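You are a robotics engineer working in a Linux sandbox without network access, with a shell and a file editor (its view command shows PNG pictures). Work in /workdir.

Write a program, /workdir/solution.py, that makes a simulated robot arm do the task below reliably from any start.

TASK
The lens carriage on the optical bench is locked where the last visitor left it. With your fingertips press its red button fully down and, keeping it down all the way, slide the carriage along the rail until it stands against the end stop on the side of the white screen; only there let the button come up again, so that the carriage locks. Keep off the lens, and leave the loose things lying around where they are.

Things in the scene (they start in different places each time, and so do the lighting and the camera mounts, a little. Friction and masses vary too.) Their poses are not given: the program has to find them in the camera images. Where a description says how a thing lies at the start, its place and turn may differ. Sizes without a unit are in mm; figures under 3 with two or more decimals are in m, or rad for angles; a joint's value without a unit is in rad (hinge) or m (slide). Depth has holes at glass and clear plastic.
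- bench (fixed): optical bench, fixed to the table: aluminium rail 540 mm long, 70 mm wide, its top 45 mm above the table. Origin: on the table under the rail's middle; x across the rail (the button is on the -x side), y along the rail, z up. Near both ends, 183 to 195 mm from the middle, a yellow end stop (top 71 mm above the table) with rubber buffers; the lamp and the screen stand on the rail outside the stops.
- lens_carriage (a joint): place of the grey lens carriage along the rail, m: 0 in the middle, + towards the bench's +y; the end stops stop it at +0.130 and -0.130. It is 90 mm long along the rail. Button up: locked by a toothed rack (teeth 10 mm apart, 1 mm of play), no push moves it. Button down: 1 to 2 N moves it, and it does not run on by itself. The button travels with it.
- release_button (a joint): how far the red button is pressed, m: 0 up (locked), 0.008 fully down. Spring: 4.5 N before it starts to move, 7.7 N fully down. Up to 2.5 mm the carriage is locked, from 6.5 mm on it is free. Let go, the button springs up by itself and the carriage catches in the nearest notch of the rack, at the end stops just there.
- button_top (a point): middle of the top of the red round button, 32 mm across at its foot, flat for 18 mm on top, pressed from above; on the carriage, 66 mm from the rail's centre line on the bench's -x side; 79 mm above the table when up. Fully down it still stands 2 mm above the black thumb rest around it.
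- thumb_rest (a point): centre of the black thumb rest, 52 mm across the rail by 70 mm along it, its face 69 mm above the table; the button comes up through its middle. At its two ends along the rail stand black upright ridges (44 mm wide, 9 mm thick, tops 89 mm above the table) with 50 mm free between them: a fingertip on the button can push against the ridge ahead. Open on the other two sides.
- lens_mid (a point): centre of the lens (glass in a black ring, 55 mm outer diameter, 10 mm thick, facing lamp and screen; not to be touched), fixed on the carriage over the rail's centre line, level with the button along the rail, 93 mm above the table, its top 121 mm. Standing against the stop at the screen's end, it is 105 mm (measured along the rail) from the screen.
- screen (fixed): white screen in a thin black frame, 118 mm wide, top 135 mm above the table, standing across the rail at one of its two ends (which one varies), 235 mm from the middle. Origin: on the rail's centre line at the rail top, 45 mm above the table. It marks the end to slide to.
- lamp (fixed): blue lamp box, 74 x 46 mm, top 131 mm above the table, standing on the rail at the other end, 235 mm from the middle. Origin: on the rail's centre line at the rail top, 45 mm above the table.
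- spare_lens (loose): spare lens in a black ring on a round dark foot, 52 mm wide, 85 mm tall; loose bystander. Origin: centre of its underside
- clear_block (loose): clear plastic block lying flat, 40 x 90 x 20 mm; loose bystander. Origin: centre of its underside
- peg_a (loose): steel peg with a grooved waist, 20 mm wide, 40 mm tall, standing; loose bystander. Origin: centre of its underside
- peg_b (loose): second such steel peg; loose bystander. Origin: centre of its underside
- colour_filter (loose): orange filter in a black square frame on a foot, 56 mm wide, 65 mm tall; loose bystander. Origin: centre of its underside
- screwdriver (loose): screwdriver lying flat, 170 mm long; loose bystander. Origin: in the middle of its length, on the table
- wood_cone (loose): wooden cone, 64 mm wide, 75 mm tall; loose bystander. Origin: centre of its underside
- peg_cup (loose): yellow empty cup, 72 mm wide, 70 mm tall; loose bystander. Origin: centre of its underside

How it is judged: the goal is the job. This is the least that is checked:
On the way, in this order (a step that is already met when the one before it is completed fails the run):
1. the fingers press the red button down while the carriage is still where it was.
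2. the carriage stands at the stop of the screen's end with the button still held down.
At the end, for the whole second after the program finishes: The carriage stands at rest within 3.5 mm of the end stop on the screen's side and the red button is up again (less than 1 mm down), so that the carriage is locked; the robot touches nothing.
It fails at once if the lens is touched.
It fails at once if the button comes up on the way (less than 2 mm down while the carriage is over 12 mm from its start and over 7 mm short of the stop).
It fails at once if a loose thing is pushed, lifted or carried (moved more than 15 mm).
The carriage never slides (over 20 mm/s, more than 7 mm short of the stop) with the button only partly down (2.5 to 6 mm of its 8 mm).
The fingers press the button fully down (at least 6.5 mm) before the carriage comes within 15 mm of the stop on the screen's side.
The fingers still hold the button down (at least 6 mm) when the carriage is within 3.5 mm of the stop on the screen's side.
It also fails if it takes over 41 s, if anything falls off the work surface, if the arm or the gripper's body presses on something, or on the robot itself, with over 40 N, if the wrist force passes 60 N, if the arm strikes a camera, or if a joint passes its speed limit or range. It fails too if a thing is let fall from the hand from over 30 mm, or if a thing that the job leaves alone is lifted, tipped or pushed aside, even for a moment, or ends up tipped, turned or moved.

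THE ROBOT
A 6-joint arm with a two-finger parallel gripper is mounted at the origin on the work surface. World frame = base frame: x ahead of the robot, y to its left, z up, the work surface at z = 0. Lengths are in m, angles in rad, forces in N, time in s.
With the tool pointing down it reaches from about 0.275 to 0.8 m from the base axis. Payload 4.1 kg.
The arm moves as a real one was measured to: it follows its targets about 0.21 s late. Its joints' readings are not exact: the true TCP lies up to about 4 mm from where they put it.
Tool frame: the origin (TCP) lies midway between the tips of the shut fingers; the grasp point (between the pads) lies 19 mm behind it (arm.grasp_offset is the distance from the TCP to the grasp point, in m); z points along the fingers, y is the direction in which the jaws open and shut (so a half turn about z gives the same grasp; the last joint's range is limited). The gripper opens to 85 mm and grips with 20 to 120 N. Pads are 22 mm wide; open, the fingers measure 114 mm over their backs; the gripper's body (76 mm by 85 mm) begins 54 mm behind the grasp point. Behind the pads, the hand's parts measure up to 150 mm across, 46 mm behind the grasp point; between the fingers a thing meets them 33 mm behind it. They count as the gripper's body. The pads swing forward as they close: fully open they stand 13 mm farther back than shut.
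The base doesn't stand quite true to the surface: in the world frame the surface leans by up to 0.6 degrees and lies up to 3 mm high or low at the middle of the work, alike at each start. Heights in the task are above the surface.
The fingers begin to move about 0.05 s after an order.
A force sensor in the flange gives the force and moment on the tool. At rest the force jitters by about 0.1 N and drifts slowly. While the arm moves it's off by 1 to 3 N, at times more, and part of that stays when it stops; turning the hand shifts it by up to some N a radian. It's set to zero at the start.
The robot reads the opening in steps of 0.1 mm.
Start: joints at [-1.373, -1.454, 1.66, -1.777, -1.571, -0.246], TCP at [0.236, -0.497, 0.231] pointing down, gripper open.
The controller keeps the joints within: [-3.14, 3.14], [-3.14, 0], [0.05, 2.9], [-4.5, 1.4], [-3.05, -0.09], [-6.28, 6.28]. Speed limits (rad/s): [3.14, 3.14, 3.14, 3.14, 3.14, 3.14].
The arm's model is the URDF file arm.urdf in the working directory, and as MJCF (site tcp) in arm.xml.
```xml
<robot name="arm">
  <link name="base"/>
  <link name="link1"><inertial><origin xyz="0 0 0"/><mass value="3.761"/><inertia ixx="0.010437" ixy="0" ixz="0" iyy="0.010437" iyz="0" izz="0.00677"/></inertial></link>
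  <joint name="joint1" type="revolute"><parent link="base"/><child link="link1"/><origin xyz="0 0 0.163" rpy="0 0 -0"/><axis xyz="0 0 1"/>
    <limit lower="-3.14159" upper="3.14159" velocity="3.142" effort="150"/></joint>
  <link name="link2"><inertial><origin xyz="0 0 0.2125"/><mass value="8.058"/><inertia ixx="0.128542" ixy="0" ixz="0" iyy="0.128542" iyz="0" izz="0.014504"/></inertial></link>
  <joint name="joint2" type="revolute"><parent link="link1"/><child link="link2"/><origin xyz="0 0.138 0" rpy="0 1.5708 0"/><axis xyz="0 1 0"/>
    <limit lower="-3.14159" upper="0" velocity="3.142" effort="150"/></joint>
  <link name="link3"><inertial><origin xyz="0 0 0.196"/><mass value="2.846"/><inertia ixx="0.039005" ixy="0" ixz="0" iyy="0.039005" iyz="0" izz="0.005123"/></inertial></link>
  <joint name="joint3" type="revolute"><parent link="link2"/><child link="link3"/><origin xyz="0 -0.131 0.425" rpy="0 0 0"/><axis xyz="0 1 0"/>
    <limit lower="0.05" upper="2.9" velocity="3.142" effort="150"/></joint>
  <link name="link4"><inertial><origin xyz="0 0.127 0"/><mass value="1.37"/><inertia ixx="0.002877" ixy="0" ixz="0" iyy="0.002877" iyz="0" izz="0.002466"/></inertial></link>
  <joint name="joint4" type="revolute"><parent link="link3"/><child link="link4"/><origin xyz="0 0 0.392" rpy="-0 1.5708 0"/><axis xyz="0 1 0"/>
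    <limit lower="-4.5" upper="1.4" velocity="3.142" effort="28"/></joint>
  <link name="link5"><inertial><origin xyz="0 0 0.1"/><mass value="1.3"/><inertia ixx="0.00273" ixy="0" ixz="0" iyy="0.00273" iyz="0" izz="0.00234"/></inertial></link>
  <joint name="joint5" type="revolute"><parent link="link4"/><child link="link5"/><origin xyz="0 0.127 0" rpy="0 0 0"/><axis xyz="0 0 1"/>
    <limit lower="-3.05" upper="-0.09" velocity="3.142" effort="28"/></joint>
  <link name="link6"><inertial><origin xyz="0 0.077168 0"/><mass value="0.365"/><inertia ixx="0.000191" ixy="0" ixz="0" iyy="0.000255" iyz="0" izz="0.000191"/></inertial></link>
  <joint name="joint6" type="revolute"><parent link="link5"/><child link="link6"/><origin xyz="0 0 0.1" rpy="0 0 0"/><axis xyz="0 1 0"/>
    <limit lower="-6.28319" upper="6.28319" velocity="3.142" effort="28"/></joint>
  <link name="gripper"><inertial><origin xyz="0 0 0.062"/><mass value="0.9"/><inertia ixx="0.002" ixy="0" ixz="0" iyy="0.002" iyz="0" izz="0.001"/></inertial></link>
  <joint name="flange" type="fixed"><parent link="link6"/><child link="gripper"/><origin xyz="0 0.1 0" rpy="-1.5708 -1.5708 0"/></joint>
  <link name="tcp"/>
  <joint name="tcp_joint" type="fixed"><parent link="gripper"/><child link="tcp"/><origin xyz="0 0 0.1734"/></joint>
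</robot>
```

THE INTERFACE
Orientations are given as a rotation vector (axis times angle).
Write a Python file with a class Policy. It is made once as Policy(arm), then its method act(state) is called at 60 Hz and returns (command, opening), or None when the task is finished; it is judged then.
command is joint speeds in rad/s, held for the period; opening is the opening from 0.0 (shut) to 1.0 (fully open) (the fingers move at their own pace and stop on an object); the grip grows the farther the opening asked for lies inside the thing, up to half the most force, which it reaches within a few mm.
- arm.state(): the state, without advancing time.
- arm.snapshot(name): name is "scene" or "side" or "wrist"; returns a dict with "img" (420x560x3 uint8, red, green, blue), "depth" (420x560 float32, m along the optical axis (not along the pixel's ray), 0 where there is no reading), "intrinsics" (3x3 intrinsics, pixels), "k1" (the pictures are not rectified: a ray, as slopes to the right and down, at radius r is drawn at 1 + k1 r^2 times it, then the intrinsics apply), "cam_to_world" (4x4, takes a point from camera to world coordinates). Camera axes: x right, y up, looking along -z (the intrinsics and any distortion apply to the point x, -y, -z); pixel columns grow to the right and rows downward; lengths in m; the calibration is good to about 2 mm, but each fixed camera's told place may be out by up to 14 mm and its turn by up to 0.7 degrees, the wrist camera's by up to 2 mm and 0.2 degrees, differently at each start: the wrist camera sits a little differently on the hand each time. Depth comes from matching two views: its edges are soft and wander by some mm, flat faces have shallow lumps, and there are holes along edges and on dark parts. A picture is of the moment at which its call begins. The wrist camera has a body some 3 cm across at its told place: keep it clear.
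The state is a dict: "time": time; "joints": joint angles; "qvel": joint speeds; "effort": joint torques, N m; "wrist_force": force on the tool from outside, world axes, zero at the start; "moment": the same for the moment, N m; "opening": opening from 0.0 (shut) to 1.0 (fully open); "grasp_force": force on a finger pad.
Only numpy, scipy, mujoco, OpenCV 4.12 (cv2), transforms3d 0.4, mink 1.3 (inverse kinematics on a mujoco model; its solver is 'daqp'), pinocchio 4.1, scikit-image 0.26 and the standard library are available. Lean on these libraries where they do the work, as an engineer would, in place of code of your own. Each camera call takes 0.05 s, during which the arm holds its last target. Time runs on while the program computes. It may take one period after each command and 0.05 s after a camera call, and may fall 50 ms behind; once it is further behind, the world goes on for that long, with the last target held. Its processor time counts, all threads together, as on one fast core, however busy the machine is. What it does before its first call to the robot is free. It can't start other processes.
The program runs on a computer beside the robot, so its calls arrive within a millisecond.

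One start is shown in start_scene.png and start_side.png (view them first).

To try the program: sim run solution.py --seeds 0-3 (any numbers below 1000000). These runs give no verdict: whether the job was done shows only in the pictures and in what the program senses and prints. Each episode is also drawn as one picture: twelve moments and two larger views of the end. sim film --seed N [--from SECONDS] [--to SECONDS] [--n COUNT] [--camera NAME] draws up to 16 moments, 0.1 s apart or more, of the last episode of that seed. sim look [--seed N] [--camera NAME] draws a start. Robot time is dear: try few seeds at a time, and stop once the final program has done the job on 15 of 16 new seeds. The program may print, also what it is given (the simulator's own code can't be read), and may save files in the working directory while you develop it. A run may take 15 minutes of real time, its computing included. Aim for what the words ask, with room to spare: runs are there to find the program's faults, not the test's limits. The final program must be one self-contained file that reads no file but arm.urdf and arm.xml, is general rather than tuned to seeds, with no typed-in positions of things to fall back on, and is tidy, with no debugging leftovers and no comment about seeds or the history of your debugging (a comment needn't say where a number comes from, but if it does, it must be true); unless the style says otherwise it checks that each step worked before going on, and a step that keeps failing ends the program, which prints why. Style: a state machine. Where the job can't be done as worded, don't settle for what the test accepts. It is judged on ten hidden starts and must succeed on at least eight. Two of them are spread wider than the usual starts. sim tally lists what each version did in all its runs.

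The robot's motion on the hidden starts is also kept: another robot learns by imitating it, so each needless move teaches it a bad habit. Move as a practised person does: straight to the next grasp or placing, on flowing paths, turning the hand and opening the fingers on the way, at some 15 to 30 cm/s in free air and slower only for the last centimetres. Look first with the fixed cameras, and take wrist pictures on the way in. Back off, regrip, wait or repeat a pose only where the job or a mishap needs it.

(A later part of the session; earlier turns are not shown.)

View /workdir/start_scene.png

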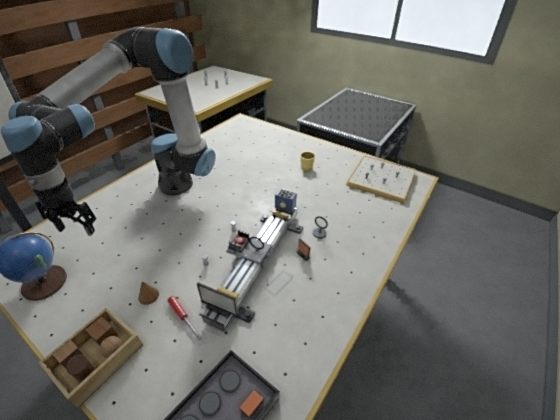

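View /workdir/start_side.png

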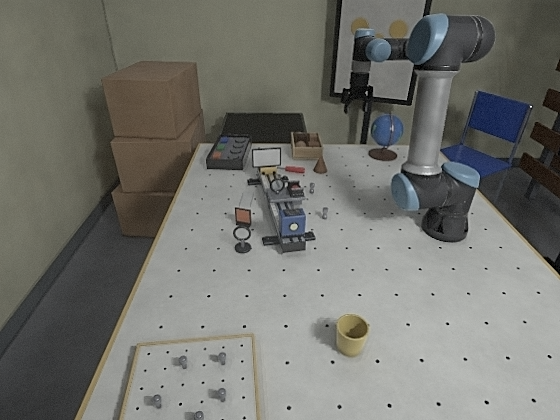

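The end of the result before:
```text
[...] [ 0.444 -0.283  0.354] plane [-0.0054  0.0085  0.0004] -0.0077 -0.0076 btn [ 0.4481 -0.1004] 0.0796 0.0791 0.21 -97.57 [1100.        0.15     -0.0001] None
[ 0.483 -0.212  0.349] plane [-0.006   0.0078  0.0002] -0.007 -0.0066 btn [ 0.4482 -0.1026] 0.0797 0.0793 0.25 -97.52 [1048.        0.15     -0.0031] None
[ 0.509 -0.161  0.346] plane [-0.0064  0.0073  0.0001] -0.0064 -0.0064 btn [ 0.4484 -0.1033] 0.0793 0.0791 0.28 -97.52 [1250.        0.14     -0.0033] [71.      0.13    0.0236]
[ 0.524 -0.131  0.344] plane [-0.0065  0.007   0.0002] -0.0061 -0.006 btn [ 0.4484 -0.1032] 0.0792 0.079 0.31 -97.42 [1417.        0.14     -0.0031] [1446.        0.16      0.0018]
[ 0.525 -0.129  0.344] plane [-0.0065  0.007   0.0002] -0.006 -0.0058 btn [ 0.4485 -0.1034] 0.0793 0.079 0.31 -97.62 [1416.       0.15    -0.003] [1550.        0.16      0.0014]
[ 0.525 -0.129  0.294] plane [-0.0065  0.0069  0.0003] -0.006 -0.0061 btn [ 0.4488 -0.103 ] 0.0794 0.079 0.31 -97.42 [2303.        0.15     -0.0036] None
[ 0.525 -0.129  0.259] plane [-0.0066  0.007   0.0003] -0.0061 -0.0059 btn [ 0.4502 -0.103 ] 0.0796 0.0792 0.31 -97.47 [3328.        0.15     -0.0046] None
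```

```bash
cd /workdir; cat > solution.py <<'E'
"""Press the lens carriage's button, slide it to the stop at the screen, let it lock.

States: look -> approach -> press -> slide -> release -> withdraw.
The fixed cameras find the bench, wrist pictures taken on the way in refine it,
and the wrist force keeps the button down and tells when the stop is reached.
"""
from collections import deque
from dataclasses import dataclass

import cv2
import mujoco
import numpy as np
from scipy.spatial.transform import Rotation

DT = 1 / 60
UP = np.array([0.0, 0.0, 1.0])

# The bench (m). Heights are above the table, places are from the rail's middle.
RAIL_TOP = 0.045
END_PLACE = 0.235            # lamp and screen
STOP_OUTER_FACE = 0.195
STOP_TOP = 0.071
CARRIAGE_END = 0.130
BUTTON_ASIDE = 0.066
BUTTON_TOP = 0.079
BUTTON_RIM = 0.075           # height at which the domed button shows its outline
BUTTON_STROKE = 0.008

# Motion (m, m/s, m/s^2).
FREE_SPEED = 0.28
FREE_ACCEL = 0.6
FREE_BRAKE = 0.3
HOVER = 0.008                # the approach ends this far above the button
PRESS_SPEED = 0.025
CREEP_SPEED = 0.003
SLIDE_SPEED = 0.12
SLIDE_ACCEL = 0.25
DOCK_SPEED = 0.008
DOCK_ZONE = 0.004
LIFT = 0.075

# Forces (N).
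BOTTOMED_FORCE = 11.0
HOLD_FORCE = 15.0
STOP_FORCE = 5.5
FORCE_LIMIT = 42.0


class Failure(Exception):
    """A step did not work and cannot be put right."""


def unit(angle):
    return np.array([np.cos(angle), np.sin(angle)])


def left_of(v):
    return np.array([-v[1], v[0]])


def ease(x):
    x = np.clip(x, 0.0, 1.0)
    return x * x * (3 - 2 * x)


# ---------------------------------------------------------------- perception

@dataclass
class Bench:
    middle: np.ndarray       # xy of the rail's middle
    along: np.ndarray        # xy unit vector towards the screen
    button: np.ndarray       # xyz of the button's top
    slope: float = 0.0       # rise of the rail per metre towards the screen

    def local(self, points):
        """Places along and across the rail."""
        d = points[..., :2] - self.middle
        return d @ self.along, d @ left_of(self.along)

    @property
    def to_go(self):
        """Distance from the carriage's place to the stop at the screen."""
        return CARRIAGE_END - self.local(self.button)[0]


class View:
    """A picture as coloured points, with heights above the table plane fitted in it."""

    def __init__(self, shot, step=1):
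        depth = shot["depth"][::step, ::step]
        v, u = np.nonzero((depth > 0) & (depth < 1.8))
        K, pose = shot["intrinsics"], shot["cam_to_world"]
        x, y = (u * step - K[0, 2]) / K[0, 0], (v * step - K[1, 2]) / K[1, 1]
        r2, scale = x * x + y * y, 1.0
        for _ in range(3):
            scale = 1 / (1 + shot["k1"] * r2 * scale * scale)
        rays = np.stack([x * scale, -y * scale, -np.ones_like(x)], 1) @ pose[:3, :3].T
        self.eye = pose[:3, 3]
        points = self.eye + rays * depth[v, u, None]
        radius = np.hypot(points[:, 0], points[:, 1])
        keep = ((radius > 0.22) & (radius < 0.9) & (points[:, 0] > 0)
                & (points[:, 2] > -0.05) & (points[:, 2] < 0.17))
        if keep.sum() < 1000:
            raise Failure("a camera does not see the table")
        points, rays = points[keep], rays[keep]
        colour = shot["img"][v[keep] * step, u[keep] * step]

        sample = points[::7]
        basis = np.c_[sample[:, :2], np.ones(len(sample))]
        residual = sample[:, 2] - np.percentile(sample[:, 2], 35)
        for tolerance in (0.02, 0.01, 0.005, 0.004):
            table = np.abs(residual) < tolerance
            self.plane = np.linalg.lstsq(basis[table], sample[table, 2], rcond=None)[0]
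            residual = sample[:, 2] - basis @ self.plane
        height = points[:, 2] - self.table_z(points)

        raised = height > 0.03
        self.points, self.rays, self.height = points[raised], rays[raised], height[raised]
        rgb = colour[raised] / np.median(colour[::7][table], axis=0)   # the table is white
        self.grey = rgb.mean(1)
        r, g, b = (rgb / (rgb.sum(1, keepdims=True) + 0.15)).T
        self.redness = r - np.maximum(g, b) - 1.5 * np.maximum(g - b, 0)
        self.yellowness = np.minimum(r, g) - b
        self.blueness = b - r

    def table_z(self, points):
        return points[..., :2] @ self.plane[:2] + self.plane[2]

    def cast(self, mask, height):
        """Where the chosen pixels' rays meet a level above the table (sharper than depth)."""
        rays = self.rays[mask]
        drop = self.table_z(self.eye) + height - self.eye[2]
        return self.eye + rays * (drop / (rays[:, 2] - rays[:, :2] @ self.plane[:2]))[:, None]


def find_rail(xy):
    """Middle and direction of the best match to a free-standing 54 x 7 cm bar."""
    cells = np.unique(np.round(xy / 0.005), axis=0) * 0.005
    best = (-np.inf, None, None)
    for angle in np.radians(np.arange(0, 180, 2)):
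        axes = np.array([unit(angle), left_of(unit(angle))])
        grid = np.zeros((200, 200), np.float32)
        np.add.at(grid, tuple(np.round(cells @ axes.T / 0.01).astype(int).T + 100), 1)
        score = (4 * cv2.boxFilter(grid, -1, (7, 55), normalize=False)
                 - cv2.boxFilter(grid, -1, (19, 65), normalize=False))
        peak = np.unravel_index(score.argmax(), score.shape)
        if score[peak] > best[0]:
            best = (score[peak], (np.array(peak) - 100) * 0.01 @ axes, axes[0])
    return best[1:]


def find_bench(views):
    """Bench and button to about a centimetre, from the fixed cameras."""
    points, height, redness, blueness = (
        np.concatenate([getattr(view, name) for view in views])
        for name in ("points", "height", "redness", "blueness"))
    bench = Bench(*find_rail(points[height < 0.14, :2]), button=None)

    # Lamp and screen are the tall things on the rail's ends; the lamp is the bluer.
    for _ in range(2):
        along, across = bench.local(points)
        tall = (np.abs(across) < 0.08) & (height > 0.09) & (height < 0.145)
        ends = [tall & (np.abs(along - side * END_PLACE) < 0.05) for side in (1, -1)]
        if min(end.sum() for end in ends) < 20:
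            raise Failure("the lamp and the screen were not found on the rail")
        ends.sort(key=lambda end: np.percentile(blueness[end], 75))
        screen, lamp = (np.percentile(points[end, :2], [10, 90], axis=0).mean(0) for end in ends)
        bench.middle = (screen + lamp) / 2
        bench.along = (screen - lamp) / np.linalg.norm(screen - lamp)
    if np.diff([np.percentile(blueness[end], 75) for end in ends])[0] < 0.03:
        raise Failure("the lamp cannot be told from the screen")

    along, across = bench.local(points)
    lane = ((np.abs(along) < CARRIAGE_END + 0.03) & (np.abs(np.abs(across) - BUTTON_ASIDE) < 0.03)
            & (height > 0.06) & (height < 0.1))
    red = points[lane & (redness > 0.06), :2]
    if len(red) < 6:
        raise Failure("the red button was not found beside the rail")
    near = np.linalg.norm(red[:, None] - red, axis=2) < 0.025
    bench.button = np.r_[red[near[near.sum(1).argmax()]].mean(0), BUTTON_TOP]
    return bench


def refine_bench(view, rough):
    """Bench and button to about a millimetre from a wrist picture; None if it is not all in view."""
    red = (view.redness > 0.1) & (view.height > 0.06) & (view.height < 0.095)
    centre = rough.button
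    for reach in (0.05, 0.025):
        red &= np.linalg.norm(view.points[:, :2] - centre[:2], axis=1) < reach
        if red.sum() < 100:
            return None
        outline = view.cast(red, BUTTON_RIM)
        centre = outline.mean(0)
    centre, radius = cv2.minEnclosingCircle(outline[:, :2].astype(np.float32))
    if not 0.012 < radius < 0.021:
        return None
    top = np.linalg.norm(view.points[:, :2] - centre, axis=1) < 0.008
    if top.sum() < 10:
        return None
    button = np.r_[centre, np.median(view.points[top, 2])]

    # The rail's dark grooves line up best when seen along its true direction.
    along, across = rough.local(view.points)
    rail = (np.abs(along) < 0.17) & (np.abs(across) < 0.03) & (np.abs(view.height - RAIL_TOP) < 0.006)
    if rail.sum() < 1000:
        return None
    xy = view.cast(rail, RAIL_TOP)[::2, :2] - rough.middle
    shade = view.grey[rail][::2] - view.grey[rail].mean()

    def sharpness(angle):
        strip = ((xy @ left_of(unit(angle)) + 0.1) / 0.001).astype(int)
        return (np.bincount(strip, shade) ** 2 / np.maximum(np.bincount(strip), 1)).sum()

    angle = np.arctan2(rough.along[1], rough.along[0])
    for span in (4.0, 0.5):
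        angle = max(angle + np.radians(np.linspace(-span, span, 17)), key=sharpness)
    direction = unit(angle)

    # The outer top edge of a yellow stop places the bench along the rail.
    yellow = (view.yellowness > 0.08) & (np.abs(across) < 0.06) & (view.height < 0.08)
    for side in (1, -1):
        stop = yellow & (np.abs(side * along - STOP_OUTER_FACE) < 0.035)
        stop_top = stop & (view.height > STOP_TOP - 0.004)
        if stop_top.sum() < 60:
            continue
        place = side * (view.cast(stop, STOP_TOP)[:, :2] - button[:2]) @ direction
        edge = np.percentile(place, 98)
        if edge - np.percentile(side * (view.points[stop_top, :2] - button[:2]) @ direction, 5) < 0.008:
            continue
        aside = np.sign(rough.local(rough.button)[1]) * BUTTON_ASIDE
        middle = button[:2] + side * (edge - STOP_OUTER_FACE) * direction - aside * left_of(direction)
        return Bench(middle, direction, button, view.plane[:2] @ direction)
    return None


# -------------------------------------------------------------------- motion

class Kinematics:
    def __init__(self):
        self.model = mujoco.MjModel.from_xml_path("arm.xml")
        self.data = mujoco.MjData(self.model)
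        self.site = self.model.site("tcp").id

    def pose(self, joints):
        self.data.qpos[:] = joints
        mujoco.mj_kinematics(self.model, self.data)
        return self.data.site_xpos[self.site].copy(), self.data.site_xmat[self.site].reshape(3, 3).copy()

    def solve(self, joints, position, rotation):
        """Joint angles for a pose close to that of the given ones."""
        jacobian = np.zeros((6, 6))
        for _ in range(2):
            p, r = self.pose(joints)
            mujoco.mj_comPos(self.model, self.data)
            mujoco.mj_jacSite(self.model, self.data, jacobian[:3], jacobian[3:], self.site)
            error = np.r_[position - p, Rotation.from_matrix(rotation @ r.T).as_rotvec()]
            joints = joints + np.linalg.solve(jacobian, error)
        return joints


class Swoop:
    """A curve that leaves level and arrives straight down, indexed by its length."""

    def __init__(self, start, end):
        above = np.r_[end[:2], start[2]]
        t = np.linspace(0, 1, 300)[:, None]
        self.points = (1 - t) ** 3 * start + 3 * t * (1 - t) * above + t ** 3 * end
        self.places = np.r_[0, np.cumsum(np.linalg.norm(np.diff(self.points, axis=0), axis=1))]
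        self.length = self.places[-1]

    def at(self, place):
        return np.array([np.interp(place, self.places, axis) for axis in self.points.T])


def next_speed(speed, left, top, final, accel, brake):
    """One period of a speed profile that has come down to `final` when nothing is `left`."""
    return min(speed + accel * DT, top, np.sqrt(final ** 2 + 2 * brake * max(left, 0.0)))


def hand_rotation(bench):
    """Fingers down, jaws along the rail, wrist camera over the rail: slimmest towards the lens."""
    x = np.r_[-np.sign(bench.local(bench.button)[1]) * left_of(bench.along), 0.0]
    return np.c_[x, np.cross(-UP, x), -UP]


# ------------------------------------------------------------- state machine

class Policy:
    """Each state is a generator: it moves self.target, yields once a period and returns the next state."""

    def __init__(self, arm):
        self.arm = arm
        self.kinematics = Kinematics()
        self.joint_target = None
        self.forces = deque(maxlen=30)
        self.force_zero = np.zeros(3)
        self.bench = None
        self.state = self.look()

    def act(self, state):
        if self.joint_target is None:
            self.joint_target = np.array(state["joints"])
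            self.target, self.rotation = self.kinematics.pose(self.joint_target)
        self.tcp = self.kinematics.pose(state["joints"])[0]
        self.forces.append(np.array(state["wrist_force"]))

        while True:
            try:
                next(self.state)
                break
            except StopIteration as done:
                if done.value is None:
                    return None
                self.state = done.value
            except Failure as failure:
                print("Giving up:", failure)
                return None

        joints = self.kinematics.solve(self.joint_target, self.target, self.rotation)
        speeds = (joints - self.joint_target) / DT
        speeds /= max(1.0, np.abs(speeds).max() / 2.0)
        self.joint_target = self.joint_target + speeds * DT
        return speeds, 0.0

    def force(self, periods=4):
        return np.mean(list(self.forces)[-periods:], axis=0) - self.force_zero

    def wrist_look(self):
        return refine_bench(View(self.arm.snapshot("wrist")), self.bench)

    def look(self):
        self.bench = find_bench([View(self.arm.snapshot(name)) for name in ("scene", "side")])
        yield
        return self.approach()

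    def approach(self):
        planned = self.bench.button + HOVER * UP
        path = Swoop(self.target, planned)
        start_rotation = self.rotation
        turn = Rotation.from_matrix(hand_rotation(self.bench) @ start_rotation.T).as_rotvec()
        looks = [0.19, 0.095]
        place = speed = 0.0
        shift = np.zeros((2, 3))
        while place < path.length:
            if looks and np.linalg.norm(self.tcp - self.bench.button) < looks[0]:
                looks.pop(0)
                self.bench = self.wrist_look() or self.bench
            speed = next_speed(speed, path.length - place, FREE_SPEED, PRESS_SPEED, FREE_ACCEL, FREE_BRAKE)
            place += speed * DT
            shift[0] += 0.2 * (self.bench.button + HOVER * UP - planned - shift[0])
            shift[1] += 0.2 * (shift[0] - shift[1])
            self.target = path.at(place) + shift[1]
            self.rotation = Rotation.from_rotvec(ease(place / (path.length - 0.1)) * turn).as_matrix() @ start_rotation
            yield
        return self.press()

    def press(self):
        self.force_zero = np.mean(list(self.forces)[-10:], axis=0)
        bottom = self.bench.button[2] - BUTTON_STROKE
        while self.force()[2] < BOTTOMED_FORCE + 5:
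            speed = next_speed(PRESS_SPEED, self.target[2] - bottom - 0.002, PRESS_SPEED, CREEP_SPEED, 0, 0.1)
            self.target = self.target - speed * DT * UP
            if self.target[2] < bottom - 0.008:
                raise Failure("no bottom")
            yield
        for _ in range(40):
            yield
        return self.slide()

    def slide(self):
        ahead = np.r_[self.bench.along, self.bench.slope]
        aside = np.r_[left_of(self.bench.along), 0.0]
        place = speed = 0.0
        while place < self.bench.to_go + 0.005:
            force = self.force()
            speed = next_speed(speed, self.bench.to_go - DOCK_ZONE - place, SLIDE_SPEED, DOCK_SPEED, SLIDE_ACCEL, SLIDE_ACCEL)
            place += speed * DT
            self.target = self.target + DT * (speed * ahead + 5e-5 * (force[2] - HOLD_FORCE) * UP)
            if np.linalg.norm(force) > FORCE_LIMIT:
                break
            yield
        for _ in range(40):
            yield
        self.arm.snapshot("wrist")
        return self.withdraw()

    def withdraw(self):
        z = self.target[2]
        for i in range(80):
            self.target = np.r_[self.target[:2], z + LIFT * ease(i / 60)]
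            yield
        self.wrist_look()
E
cat > mkdev.sh <<'E'
cat solution.py > dev.py
cat >> dev.py <<'X'

import pickle as _p, time as _t
_Base=Policy; _rb=refine_bench
_notes=[]
def refine_bench(view,rough,*a,**k):
    t=_t.process_time(); r=_rb(view,rough,*a,**k)
    print('refine eye',view.eye.round(3),None if r is None else (r.button.round(4).tolist(),round(float(np.degrees(np.arctan2(*r.along[::-1]))),2),'to_go',round(float(r.to_go),4)),'rough',rough.button.round(3),round(float(rough.to_go),4),'%.3f'%(_t.process_time()-t))
    return r
class _Arm:
    def __init__(s,a): s.a=a;s.shots=[]
    def snapshot(s,n):
        r=s.a.snapshot(n);s.shots.append((n,r));return r
    def __getattr__(s,n): return getattr(s.a,n)
class Policy(_Base):
    def __init__(s,arm): super().__init__(_Arm(arm));s.log=[];s.names=[]
    def act(s,st):
        r=super().act(st)
        n=s.state.__name__
        if not s.names or s.names[-1]!=n: print('%.2f %s'%(st['time'],n))
        s.names.append(n)
        s.log.append(np.r_[st['time'],s.target,s.tcp,st['wrist_force']-s.force_zero,st['opening'],st['moment']])
        if r is None:
            key='%.3f_%.3f'%tuple(s.arm.shots[0][1]['cam_to_world'][:2,3]);print('key',key)
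            _p.dump(dict(log=np.array(s.log),names=s.names,shots=s.arm.shots,bench=vars(s.bench) if s.bench else None),open('data/r_%s.pkl'%key,'wb'))
        return r
X
E
cat > plot.py <<'E'
import pickle,sys,glob,os,numpy as np,cv2
fs=sorted(glob.glob('data/r_*'),key=os.path.getmtime)[-int(sys.argv[1]):]
def panel(t,ys,title,lim=None,W=620,H=300):
    im=np.full((H,W,3),255,'u1');lo,hi=lim or (min(y.min() for y in ys),max(y.max() for y in ys))
    Y=lambda y:np.clip((H-10-(y-lo)/(hi-lo)*(H-30)),-5,H+5);X=lambda x:40+(x-t[0])/(t[-1]-t[0])*(W-45)
    for g in np.linspace(lo,hi,7): cv2.line(im,(40,int(Y(g))),(W,int(Y(g))),(220,)*3);cv2.putText(im,'%.1f'%g,(0,int(Y(g))),0,.4,(0,0,0))
    for g in np.arange(np.ceil(t[0]),t[-1]): cv2.line(im,(int(X(g)),20),(int(X(g)),H),(220,)*3);cv2.putText(im,'%d'%g,(int(X(g)),H-1),0,.4,(0,0,0))
    for y,c in zip(ys,[(0,0,255),(0,160,0),(255,0,0)]): cv2.polylines(im,[np.c_[X(t),Y(y)].astype('i4')],False,c,1,cv2.LINE_AA)
    cv2.putText(im,title,(45,13),0,.45,(0,0,0));return im
rows=[]
for f in fs:
    d=pickle.load(open(f,'rb'));L=d['log'];b=d['bench'];u=b['along'];w=np.array([-u[1],u[0]])
    sp=np.linalg.norm(np.diff(L[:,4:7],axis=0),axis=1)/np.diff(L[:,0])
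    i=d['names'].index('press')-20;M=L[i:];t=M[:,0]
    rows.append(np.hstack([panel(t,[M[:,7:9]@u,M[:,7:9]@w,M[:,9]],f+' F along/across/z',(-15,30)),
      panel(t,[(M[:,3]-b['button'][2])*1e3,(M[:,6]-b['button'][2])*1e3,(M[:,4:6]-b['button'][:2])@w*1e3],'z cmd/meas, across mm',(-14,4)),
      panel(L[1:,0],[sp*100],'speed cm/s',(0,30))]))
cv2.imwrite('pics/plot.png',np.vstack(rows))
E
sh mkdev.sh; sim run dev.py --seeds 1-2; python3 plot.py 2
```

View /workdir/pics/plot.png

```text
seed 1: ran (12.03 s)
  peaks (forces smoothed over 0.04 s; joint_speed as a share of its limit): {'wrist_N': 57.76, 'joint_speed': 0.21}
  printed:
    0.00 look
    0.12 approach
    refine eye [ 0.48  -0.122  0.366] ([0.448, -0.0244, 0.0794], -66.04, 'to_go', 0.1585) rough [ 0.454 -0.019  0.079] 0.1663 0.008
    refine eye [ 0.516 -0.012  0.314] ([0.4481, -0.024, 0.0797], -66.04, 'to_go', 0.1597) rough [ 0.448 -0.024  0.079] 0.1585 0.008
    3.03 press
    6.02 slide
    9.30 withdraw
    refine eye [ 0.586 -0.148  0.286] None rough [ 0.448 -0.024  0.08 ] 0.1597 0.000
    key 1.016_-0.727
seed 2: ran (12.1 s)
  peaks (forces smoothed over 0.04 s; joint_speed as a share of its limit): {'wrist_N': 29.12, 'joint_speed': 0.21}
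  printed:
    0.00 look
    0.12 approach
    refine eye [ 0.532 -0.043  0.364] None rough [0.509 0.075 0.079] 0.1493 0.000
    refine eye [0.579 0.064 0.315] ([0.4942, 0.0641, 0.0786], -81.67, 'to_go', 0.1511) rough [0.509 0.075 0.079] 0.1493 0.008
    3.40 press
    5.92 slide
    9.37 withdraw
    refine eye [ 0.593 -0.086  0.287] None rough [0.494 0.064 0.079] 0.1511 0.000
    key 1.026_-0.696
seed 1 drawn, picture: /workdir/pics/film_12_1.png
seed 2 drawn, picture: /workdir/pics/film_12_2.png
2 run
```

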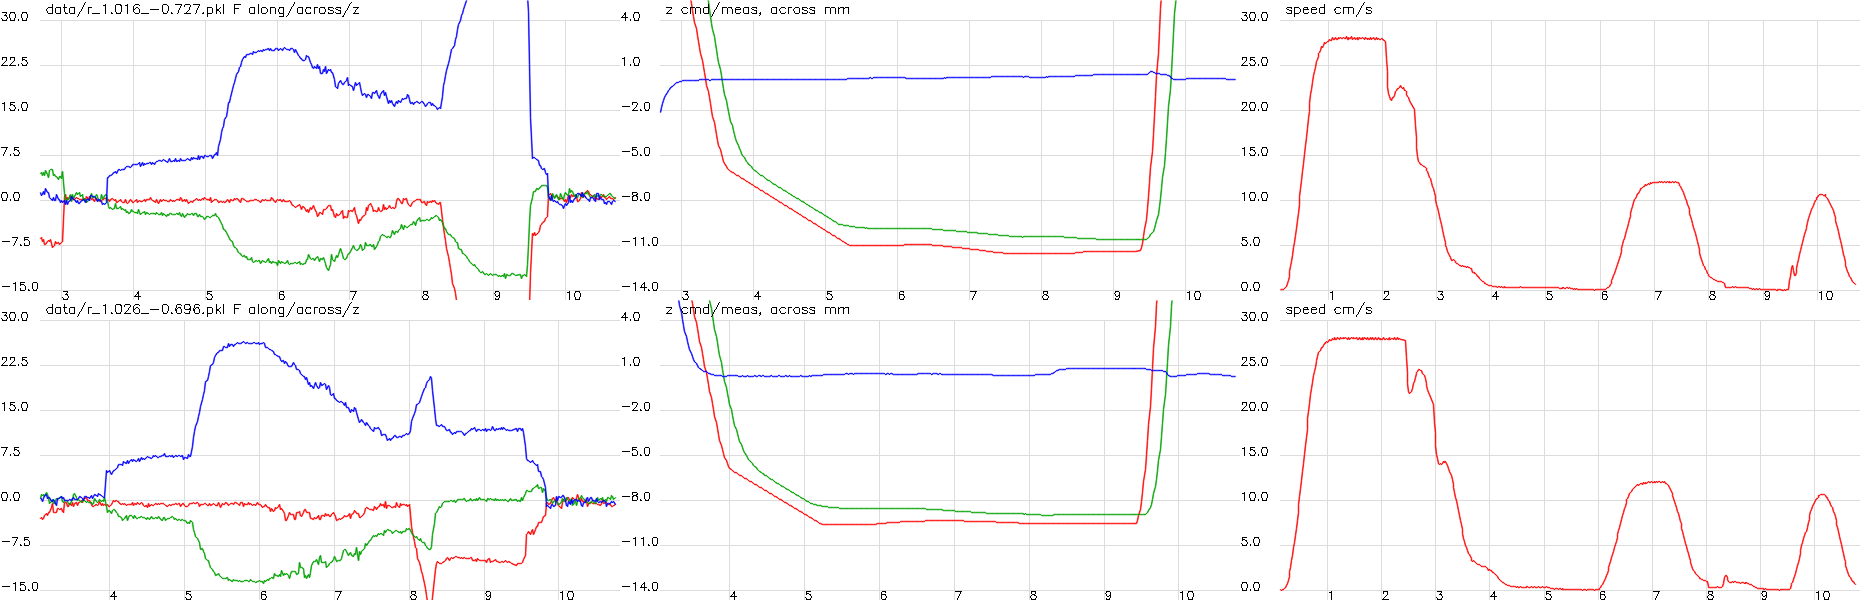

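```bash
cd /workdir; cat > t4.py <<'E'
import pickle,sys,glob,os,numpy as np,cv2
fs=sorted(glob.glob('data/r_*'),key=os.path.getmtime)[-int(sys.argv[1]):]
rows=[]
for f in fs:
    d=pickle.load(open(f,'rb'));ims=[s['img'][...,::-1] for n,s in d['shots'] if n=='wrist'][-4:]
    rows.append(np.hstack(ims+[ims[0]*0]*(4-len(ims))))
cv2.imwrite('pics/w.png',np.vstack(rows))
E
python3 t4.py 2; python3 - <<'E'
import pickle,glob,numpy as np
np.set_printoptions(precision=2,suppress=True,linewidth=150)
for f in glob.glob('data/r_*'):
    d=pickle.load(open(f,'rb'));L=d['log'];b=d['bench'];u=b['along'];w=np.array([-u[1],u[0]]);B=b['button']
    X=np.c_[L[:,0],(L[:,1:3]-B[:2])@u*1e3,(L[:,4:6]-B[:2])@u*1e3,(L[:,4:6]-B[:2])@w*1e3,(L[:,3]-B[2])*1e3,(L[:,6]-B[2])*1e3,L[:,7:9]@u,L[:,7:9]@w,L[:,9],L[:,10]*85]
    print(f);print(X[(L[:,0]>3.5)&(L[:,0]<4.05)][::2]);print(X[(L[:,0]>4.9)&(L[:,0]<5.7)][::3]);print(X[(L[:,0]>7.8)&(L[:,0]<9.9)][::4])
E
```

View /workdir/pics/w.png

```text
data/r_1.026_-0.696.pkl
[[ 3.52 -0.12 -0.68  1.39  4.67 13.61 -1.05  0.89  0.34  0.  ]
 [ 3.55 -0.12 -0.53  1.1   3.84 11.91 -0.5   0.41  0.13  0.  ]
 [ 3.58 -0.12 -0.43  0.86  3.   10.42 -0.36  0.03  0.19  0.  ]
 [ 3.62 -0.12 -0.34  0.7   2.17  9.1  -0.13 -0.45  0.45  0.  ]
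 [ 3.65 -0.12 -0.28  0.58  1.34  7.91  0.05 -0.1  -0.03  0.  ]
 [ 3.68 -0.12 -0.22  0.55  0.5   6.86  0.42 -0.49  0.65  0.  ]
 [ 3.72 -0.12 -0.19  0.44 -0.33  5.79 -0.01 -0.39  0.34  0.  ]
 [ 3.75 -0.12 -0.18  0.37 -1.16  4.8  -0.79 -0.48  0.73  0.  ]
 [ 3.78 -0.12 -0.16  0.34 -2.    3.85 -1.11 -0.59  0.51  0.  ]
 [ 3.82 -0.12 -0.15  0.3  -2.83  2.93 -0.8  -0.28  0.73  0.  ]
 [ 3.85 -0.12 -0.14  0.28 -3.64  2.04 -0.81 -0.28  1.09  0.  ]
 [ 3.88 -0.12 -0.13  0.27 -4.34  1.17 -0.93 -0.24  0.75  0.  ]
 [ 3.92 -0.12 -0.13  0.25 -4.93  0.3  -0.87 -0.22  0.41  0.  ]
 [ 3.95 -0.12 -0.12  0.26 -5.4  -0.52 -0.93 -1.13  4.93  0.  ]
 [ 3.98 -0.12 -0.09  0.28 -5.75 -1.26 -1.06 -1.73  4.7   0.  ]
 [ 4.02 -0.12 -0.09  0.28 -5.97 -1.99 -0.78 -2.32  4.2   0.  ]]
[[  4.92  -0.12  -0.05   0.26  -8.69  -7.73  -0.59  -3.17   7.33   0.  ]
 [  4.97  -0.12  -0.05   0.26  -8.84  -7.88  -0.62  -3.25   7.5    0.  ]
 [  5.02  -0.12  -0.05   0.26  -8.99  -8.03  -1.16  -3.47   7.11   0.  ]
 [  5.07  -0.12  -0.04   0.27  -9.14  -8.17  -0.57  -3.86   7.26   0.  ]
 [  5.12  -0.12  -0.04   0.28  -9.29  -8.3   -0.37  -4.94  10.48   0.  ]
 [  5.17  -0.12   0.     0.3   -9.44  -8.34  -0.49  -6.41  13.04   0.  ]
 [  5.22  -0.12   0.04   0.32  -9.59  -8.39  -0.77  -8.2   15.65   0.  ]
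 [  5.27  -0.12   0.06   0.34  -9.64  -8.43  -0.51  -8.9   18.28   0.  ]
 [  5.32  -0.12   0.1    0.35  -9.64  -8.47  -0.84 -10.09  20.63   0.  ]
 [  5.37  -0.12   0.13   0.38  -9.64  -8.5   -0.83 -11.63  22.52   0.  ]
 [  5.42  -0.12   0.15   0.39  -9.64  -8.52  -0.88 -12.55  24.05   0.  ]
 [  5.47  -0.12   0.17   0.39  -9.64  -8.54  -0.8  -12.63  24.97   0.  ]
 [  5.52  -0.12   0.17   0.4   -9.64  -8.54  -0.75 -13.04  25.64   0.  ]
 [  5.57  -0.12   0.18   0.4   -9.64  -8.55  -0.57 -12.99  25.46   0.  ]
 [  5.62  -0.12   0.19   0.4   -9.64  -8.55  -0.56 -13.46  25.98   0.  ]
 [  5.67  -0.12   0.19   0.4   -9.64  -8.55  -0.42 -13.43  25.84   0.  ]]
[[  7.82 149.13 146.71   0.33  -9.52  -8.92  -1.24  -5.01  10.77   0.  ]
 [  7.88 149.66 147.68   0.33  -9.54  -8.93  -0.55  -5.23  10.58   0.  ]
 [  7.95 150.2  148.45   0.33  -9.55  -8.93  -1.    -5.17  10.85   0.  ]
 [  8.02 150.73 149.12   0.33  -9.57  -8.94  -2.36  -5.11  11.64   0.  ]
 [  8.08 151.26 149.33   0.34  -9.58  -8.98  -7.86  -6.33  14.98   0.  ]
 [  8.15 151.8  149.52   0.36  -9.57  -9.   -11.15  -6.38  16.8    0.  ]
 [  8.22 152.33 149.72   0.38  -9.57  -9.01 -14.81  -7.65  18.69   0.  ]
 [  8.28 152.86 149.89   0.39  -9.55  -9.03 -18.63  -8.21  20.63   0.  ]
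 [  8.35 153.4  150.54   0.56  -9.54  -8.96 -11.62  -2.28  13.52   0.  ]
 [  8.42 153.93 151.37   0.68  -9.55  -8.96 -10.65  -1.21  12.49   0.  ]
 [  8.48 154.46 151.95   0.73  -9.56  -8.96 -10.04  -0.32  11.95   0.  ]
 [  8.55 155.   152.55   0.75  -9.57  -8.96  -9.79  -0.05  11.2    0.  ]
 [  8.62 155.53 153.1    0.77  -9.58  -8.96  -9.44  -0.46  11.02   0.  ]
 [  8.68 156.06 153.64   0.78  -9.6   -8.96  -9.78   0.14  11.47   0.  ]
 [  8.75 156.06 154.16   0.78  -9.6   -8.97  -9.78  -0.06  11.16   0.  ]
 [  8.82 156.06 154.63   0.78  -9.6   -8.98  -9.54   0.24  11.6    0.  ]
 [  8.88 156.06 154.95   0.79  -9.6   -8.98  -9.87  -0.07  11.76   0.  ]
 [  8.95 156.06 155.13   0.79  -9.6   -8.99 -10.14   0.05  11.57   0.  ]
 [  9.02 156.06 155.24   0.8   -9.6   -8.98 -10.03  -0.04  11.84   0.  ]
 [  9.08 156.06 155.3    0.79  -9.6   -8.99 -10.39   0.22  11.66   0.  ]
 [  9.15 156.06 155.33   0.79  -9.6   -8.98  -9.93   0.19  11.65   0.  ]
 [  9.22 156.06 155.34   0.79  -9.6   -8.99 -10.44   0.06  11.7    0.  ]
 [  9.28 156.06 155.35   0.79  -9.6   -8.99 -10.1    0.1   11.75   0.  ]
 [  9.35 156.06 155.34   0.79  -9.6   -8.99 -10.48   0.18  11.65   0.  ]
 [  9.47 156.06 155.35   0.79  -9.05  -8.99 -10.53  -0.08  11.86   0.  ]
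 [  9.53 156.06 155.34   0.78  -6.77  -8.97  -9.97   0.46  11.21   0.  ]
 [  9.6  156.06 155.59   0.68  -2.96  -8.7   -5.33   1.44   6.54   0.  ]
 [  9.67 156.06 155.68   0.65   2.12  -7.58  -5.74   1.99   6.27   0.  ]
 [  9.73 156.06 155.74   0.63   8.2   -5.35  -3.81   1.84   4.72   0.  ]
 [  9.8  156.06 155.82   0.59  15.02  -1.97  -2.72   1.97   3.44   0.  ]
 [  9.87 156.06 156.     0.3   22.3    2.33  -0.72  -0.16  -1.07   0.  ]]
data/r_1.016_-0.727.pkl
[[ 3.52  0.    0.01  0.   -4.35  1.14 -0.16 -0.09  0.13  0.  ]
 [ 3.55  0.    0.01  0.01 -4.93  0.28 -0.14  0.97 -0.2   0.  ]
 [ 3.58  0.    0.01  0.01 -5.4  -0.57  0.17  0.26 -0.64  0.  ]
 [ 3.62  0.    0.    0.   -5.75 -1.39  0.32  0.9  -0.49  0.  ]
 [ 3.65  0.    0.06  0.02 -5.97 -2.1   0.07 -1.09  3.75  0.  ]
 [ 3.68  0.    0.12  0.02 -6.09 -2.74  0.07 -1.3   4.15  0.  ]
 [ 3.72  0.    0.15  0.03 -6.19 -3.35  0.12 -1.49  4.66  0.  ]
 [ 3.75  0.    0.16  0.02 -6.29 -3.88  0.17 -0.65  4.71  0.  ]
 [ 3.78  0.    0.16  0.02 -6.39 -4.34 -0.31 -1.36  5.02  0.  ]
 [ 3.82  0.    0.17  0.02 -6.49 -4.72  0.15 -1.04  4.86  0.  ]
 [ 3.85  0.    0.18  0.02 -6.59 -5.03 -0.39 -1.38  5.11  0.  ]
 [ 3.88  0.    0.19  0.02 -6.69 -5.29  0.01 -1.55  5.48  0.  ]
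 [ 3.92  0.    0.19  0.02 -6.79 -5.52 -0.59 -1.91  5.6   0.  ]
 [ 3.95  0.    0.2   0.02 -6.89 -5.71  0.02 -2.04  5.49  0.  ]
 [ 3.98  0.    0.2   0.03 -6.99 -5.87 -0.44 -1.85  5.95  0.  ]
 [ 4.02  0.    0.21  0.03 -7.09 -6.02 -0.18 -2.12  5.87  0.  ]]
[[  4.92   0.     0.26   0.03  -9.79  -8.82   0.04  -2.43   6.83   0.  ]
 [  4.97   0.     0.26   0.02  -9.94  -8.97   0.14  -2.96   6.98   0.  ]
 [  5.02   0.     0.27   0.03 -10.09  -9.11   0.08  -2.82   7.32   0.  ]
 [  5.07   0.     0.26   0.03 -10.24  -9.26   0.34  -2.96   7.48   0.  ]
 [  5.12   0.     0.26   0.03 -10.39  -9.41   0.13  -2.56   7.65   0.  ]
 [  5.17   0.     0.27   0.03 -10.54  -9.56  -0.11  -2.81   7.36   0.  ]
 [  5.22   0.     0.33   0.04 -10.69  -9.65  -0.21  -4.    11.21   0.  ]
 [  5.27   0.     0.43   0.06 -10.84  -9.69  -0.4   -4.98  13.37   0.  ]
 [  5.32   0.     0.53   0.07 -10.99  -9.73  -0.01  -6.1   16.25   0.  ]
 [  5.37   0.     0.63   0.09 -11.04  -9.77  -0.14  -6.94  18.4    0.  ]
 [  5.42   0.     0.73   0.1  -11.04  -9.81   0.01  -7.86  20.19   0.  ]
 [  5.47   0.     0.81   0.11 -11.04  -9.84  -0.25  -8.97  22.16   0.  ]
 [  5.52   0.     0.88   0.12 -11.04  -9.86   0.3   -9.35  23.45   0.  ]
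 [  5.57   0.     0.93   0.13 -11.04  -9.87  -0.19  -9.42  24.28   0.  ]
 [  5.62   0.     0.96   0.13 -11.04  -9.88  -0.09  -9.96  24.37   0.  ]
 [  5.67   0.     0.97   0.13 -11.04  -9.88  -0.02 -10.44  24.76   0.  ]]
[[  7.82 156.51 151.32   0.2  -11.58 -10.42  -0.72  -4.48  17.49   0.  ]
 [  7.88 157.04 153.7    0.19 -11.58 -10.44  -0.27  -3.61  15.95   0.  ]
 [  7.95 157.58 155.32   0.2  -11.58 -10.44   0.03  -3.12  16.21   0.  ]
 [  8.02 158.11 156.45   0.19 -11.58 -10.45  -0.39  -3.35  16.47   0.  ]
 [  8.08 158.64 157.32   0.2  -11.58 -10.44  -0.21  -3.32  16.16   0.  ]
 [  8.15 159.18 158.03   0.21 -11.58 -10.44  -0.14  -3.05  16.02   0.  ]
 [  8.22 159.71 158.66   0.21 -11.58 -10.44  -0.66  -2.83  15.16   0.  ]
 [  8.28 160.24 159.22   0.21 -11.58 -10.45  -3.24  -3.7   17.22   0.  ]
 [  8.35 160.78 159.41   0.23 -11.58 -10.49  -8.06  -5.18  21.51   0.  ]
 [  8.42 161.31 159.59   0.24 -11.55 -10.52 -12.43  -6.1   25.07   0.  ]
 [  8.48 161.84 159.79   0.27 -11.52 -10.53 -16.71  -7.06  27.24   0.  ]
 [  8.55 162.38 159.98   0.29 -11.48 -10.55 -21.41  -8.18  30.71   0.  ]
 [  8.62 162.91 160.15   0.31 -11.43 -10.57 -25.55  -9.42  33.17   0.  ]
 [  8.68 163.04 160.33   0.33 -11.42 -10.58 -29.68 -10.35  35.67   0.  ]
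 [  8.75 163.04 160.49   0.34 -11.42 -10.6  -33.16 -11.04  38.19   0.  ]
 [  8.82 163.04 160.59   0.36 -11.42 -10.61 -35.52 -12.16  39.8    0.  ]
 [  8.88 163.04 160.64   0.36 -11.42 -10.61 -37.16 -12.39  40.46   0.  ]
 [  8.95 163.04 160.68   0.37 -11.42 -10.61 -37.74 -12.31  40.62   0.  ]
 [  9.02 163.04 160.7    0.38 -11.42 -10.61 -38.19 -12.45  40.8    0.  ]
 [  9.08 163.04 160.71   0.37 -11.42 -10.61 -38.47 -12.65  40.96   0.  ]
 [  9.15 163.04 160.71   0.37 -11.42 -10.62 -38.53 -12.3   41.14   0.  ]
 [  9.22 163.04 160.71   0.38 -11.42 -10.61 -38.57 -12.56  41.17   0.  ]
 [  9.28 163.04 160.71   0.38 -11.42 -10.61 -38.79 -12.42  41.06   0.  ]
 [  9.4  163.04 160.71   0.38 -10.87 -10.61 -38.54 -12.62  41.     0.  ]
 [  9.47 163.04 160.72   0.38  -8.59 -10.59 -34.57 -10.74  38.59   0.  ]
 [  9.53 163.04 161.91   0.55  -4.78 -10.19  -5.56   0.4    6.98   0.  ]
 [  9.6  163.04 162.6    0.42   0.3   -9.35  -5.69   1.94   6.7    0.  ]
 [  9.67 163.04 162.71   0.38   6.38  -7.24  -4.09   2.47   5.32   0.  ]
 [  9.73 163.04 162.79   0.35  13.2   -3.88  -2.88   2.41   4.32   0.  ]
 [  9.8  163.04 162.97   0.12  20.48   0.51   0.75  -0.05   0.68   0.  ]
 [  9.87 163.04 163.04   0.03  27.96   5.88   0.71   0.9   -0.34   0.  ]]
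```

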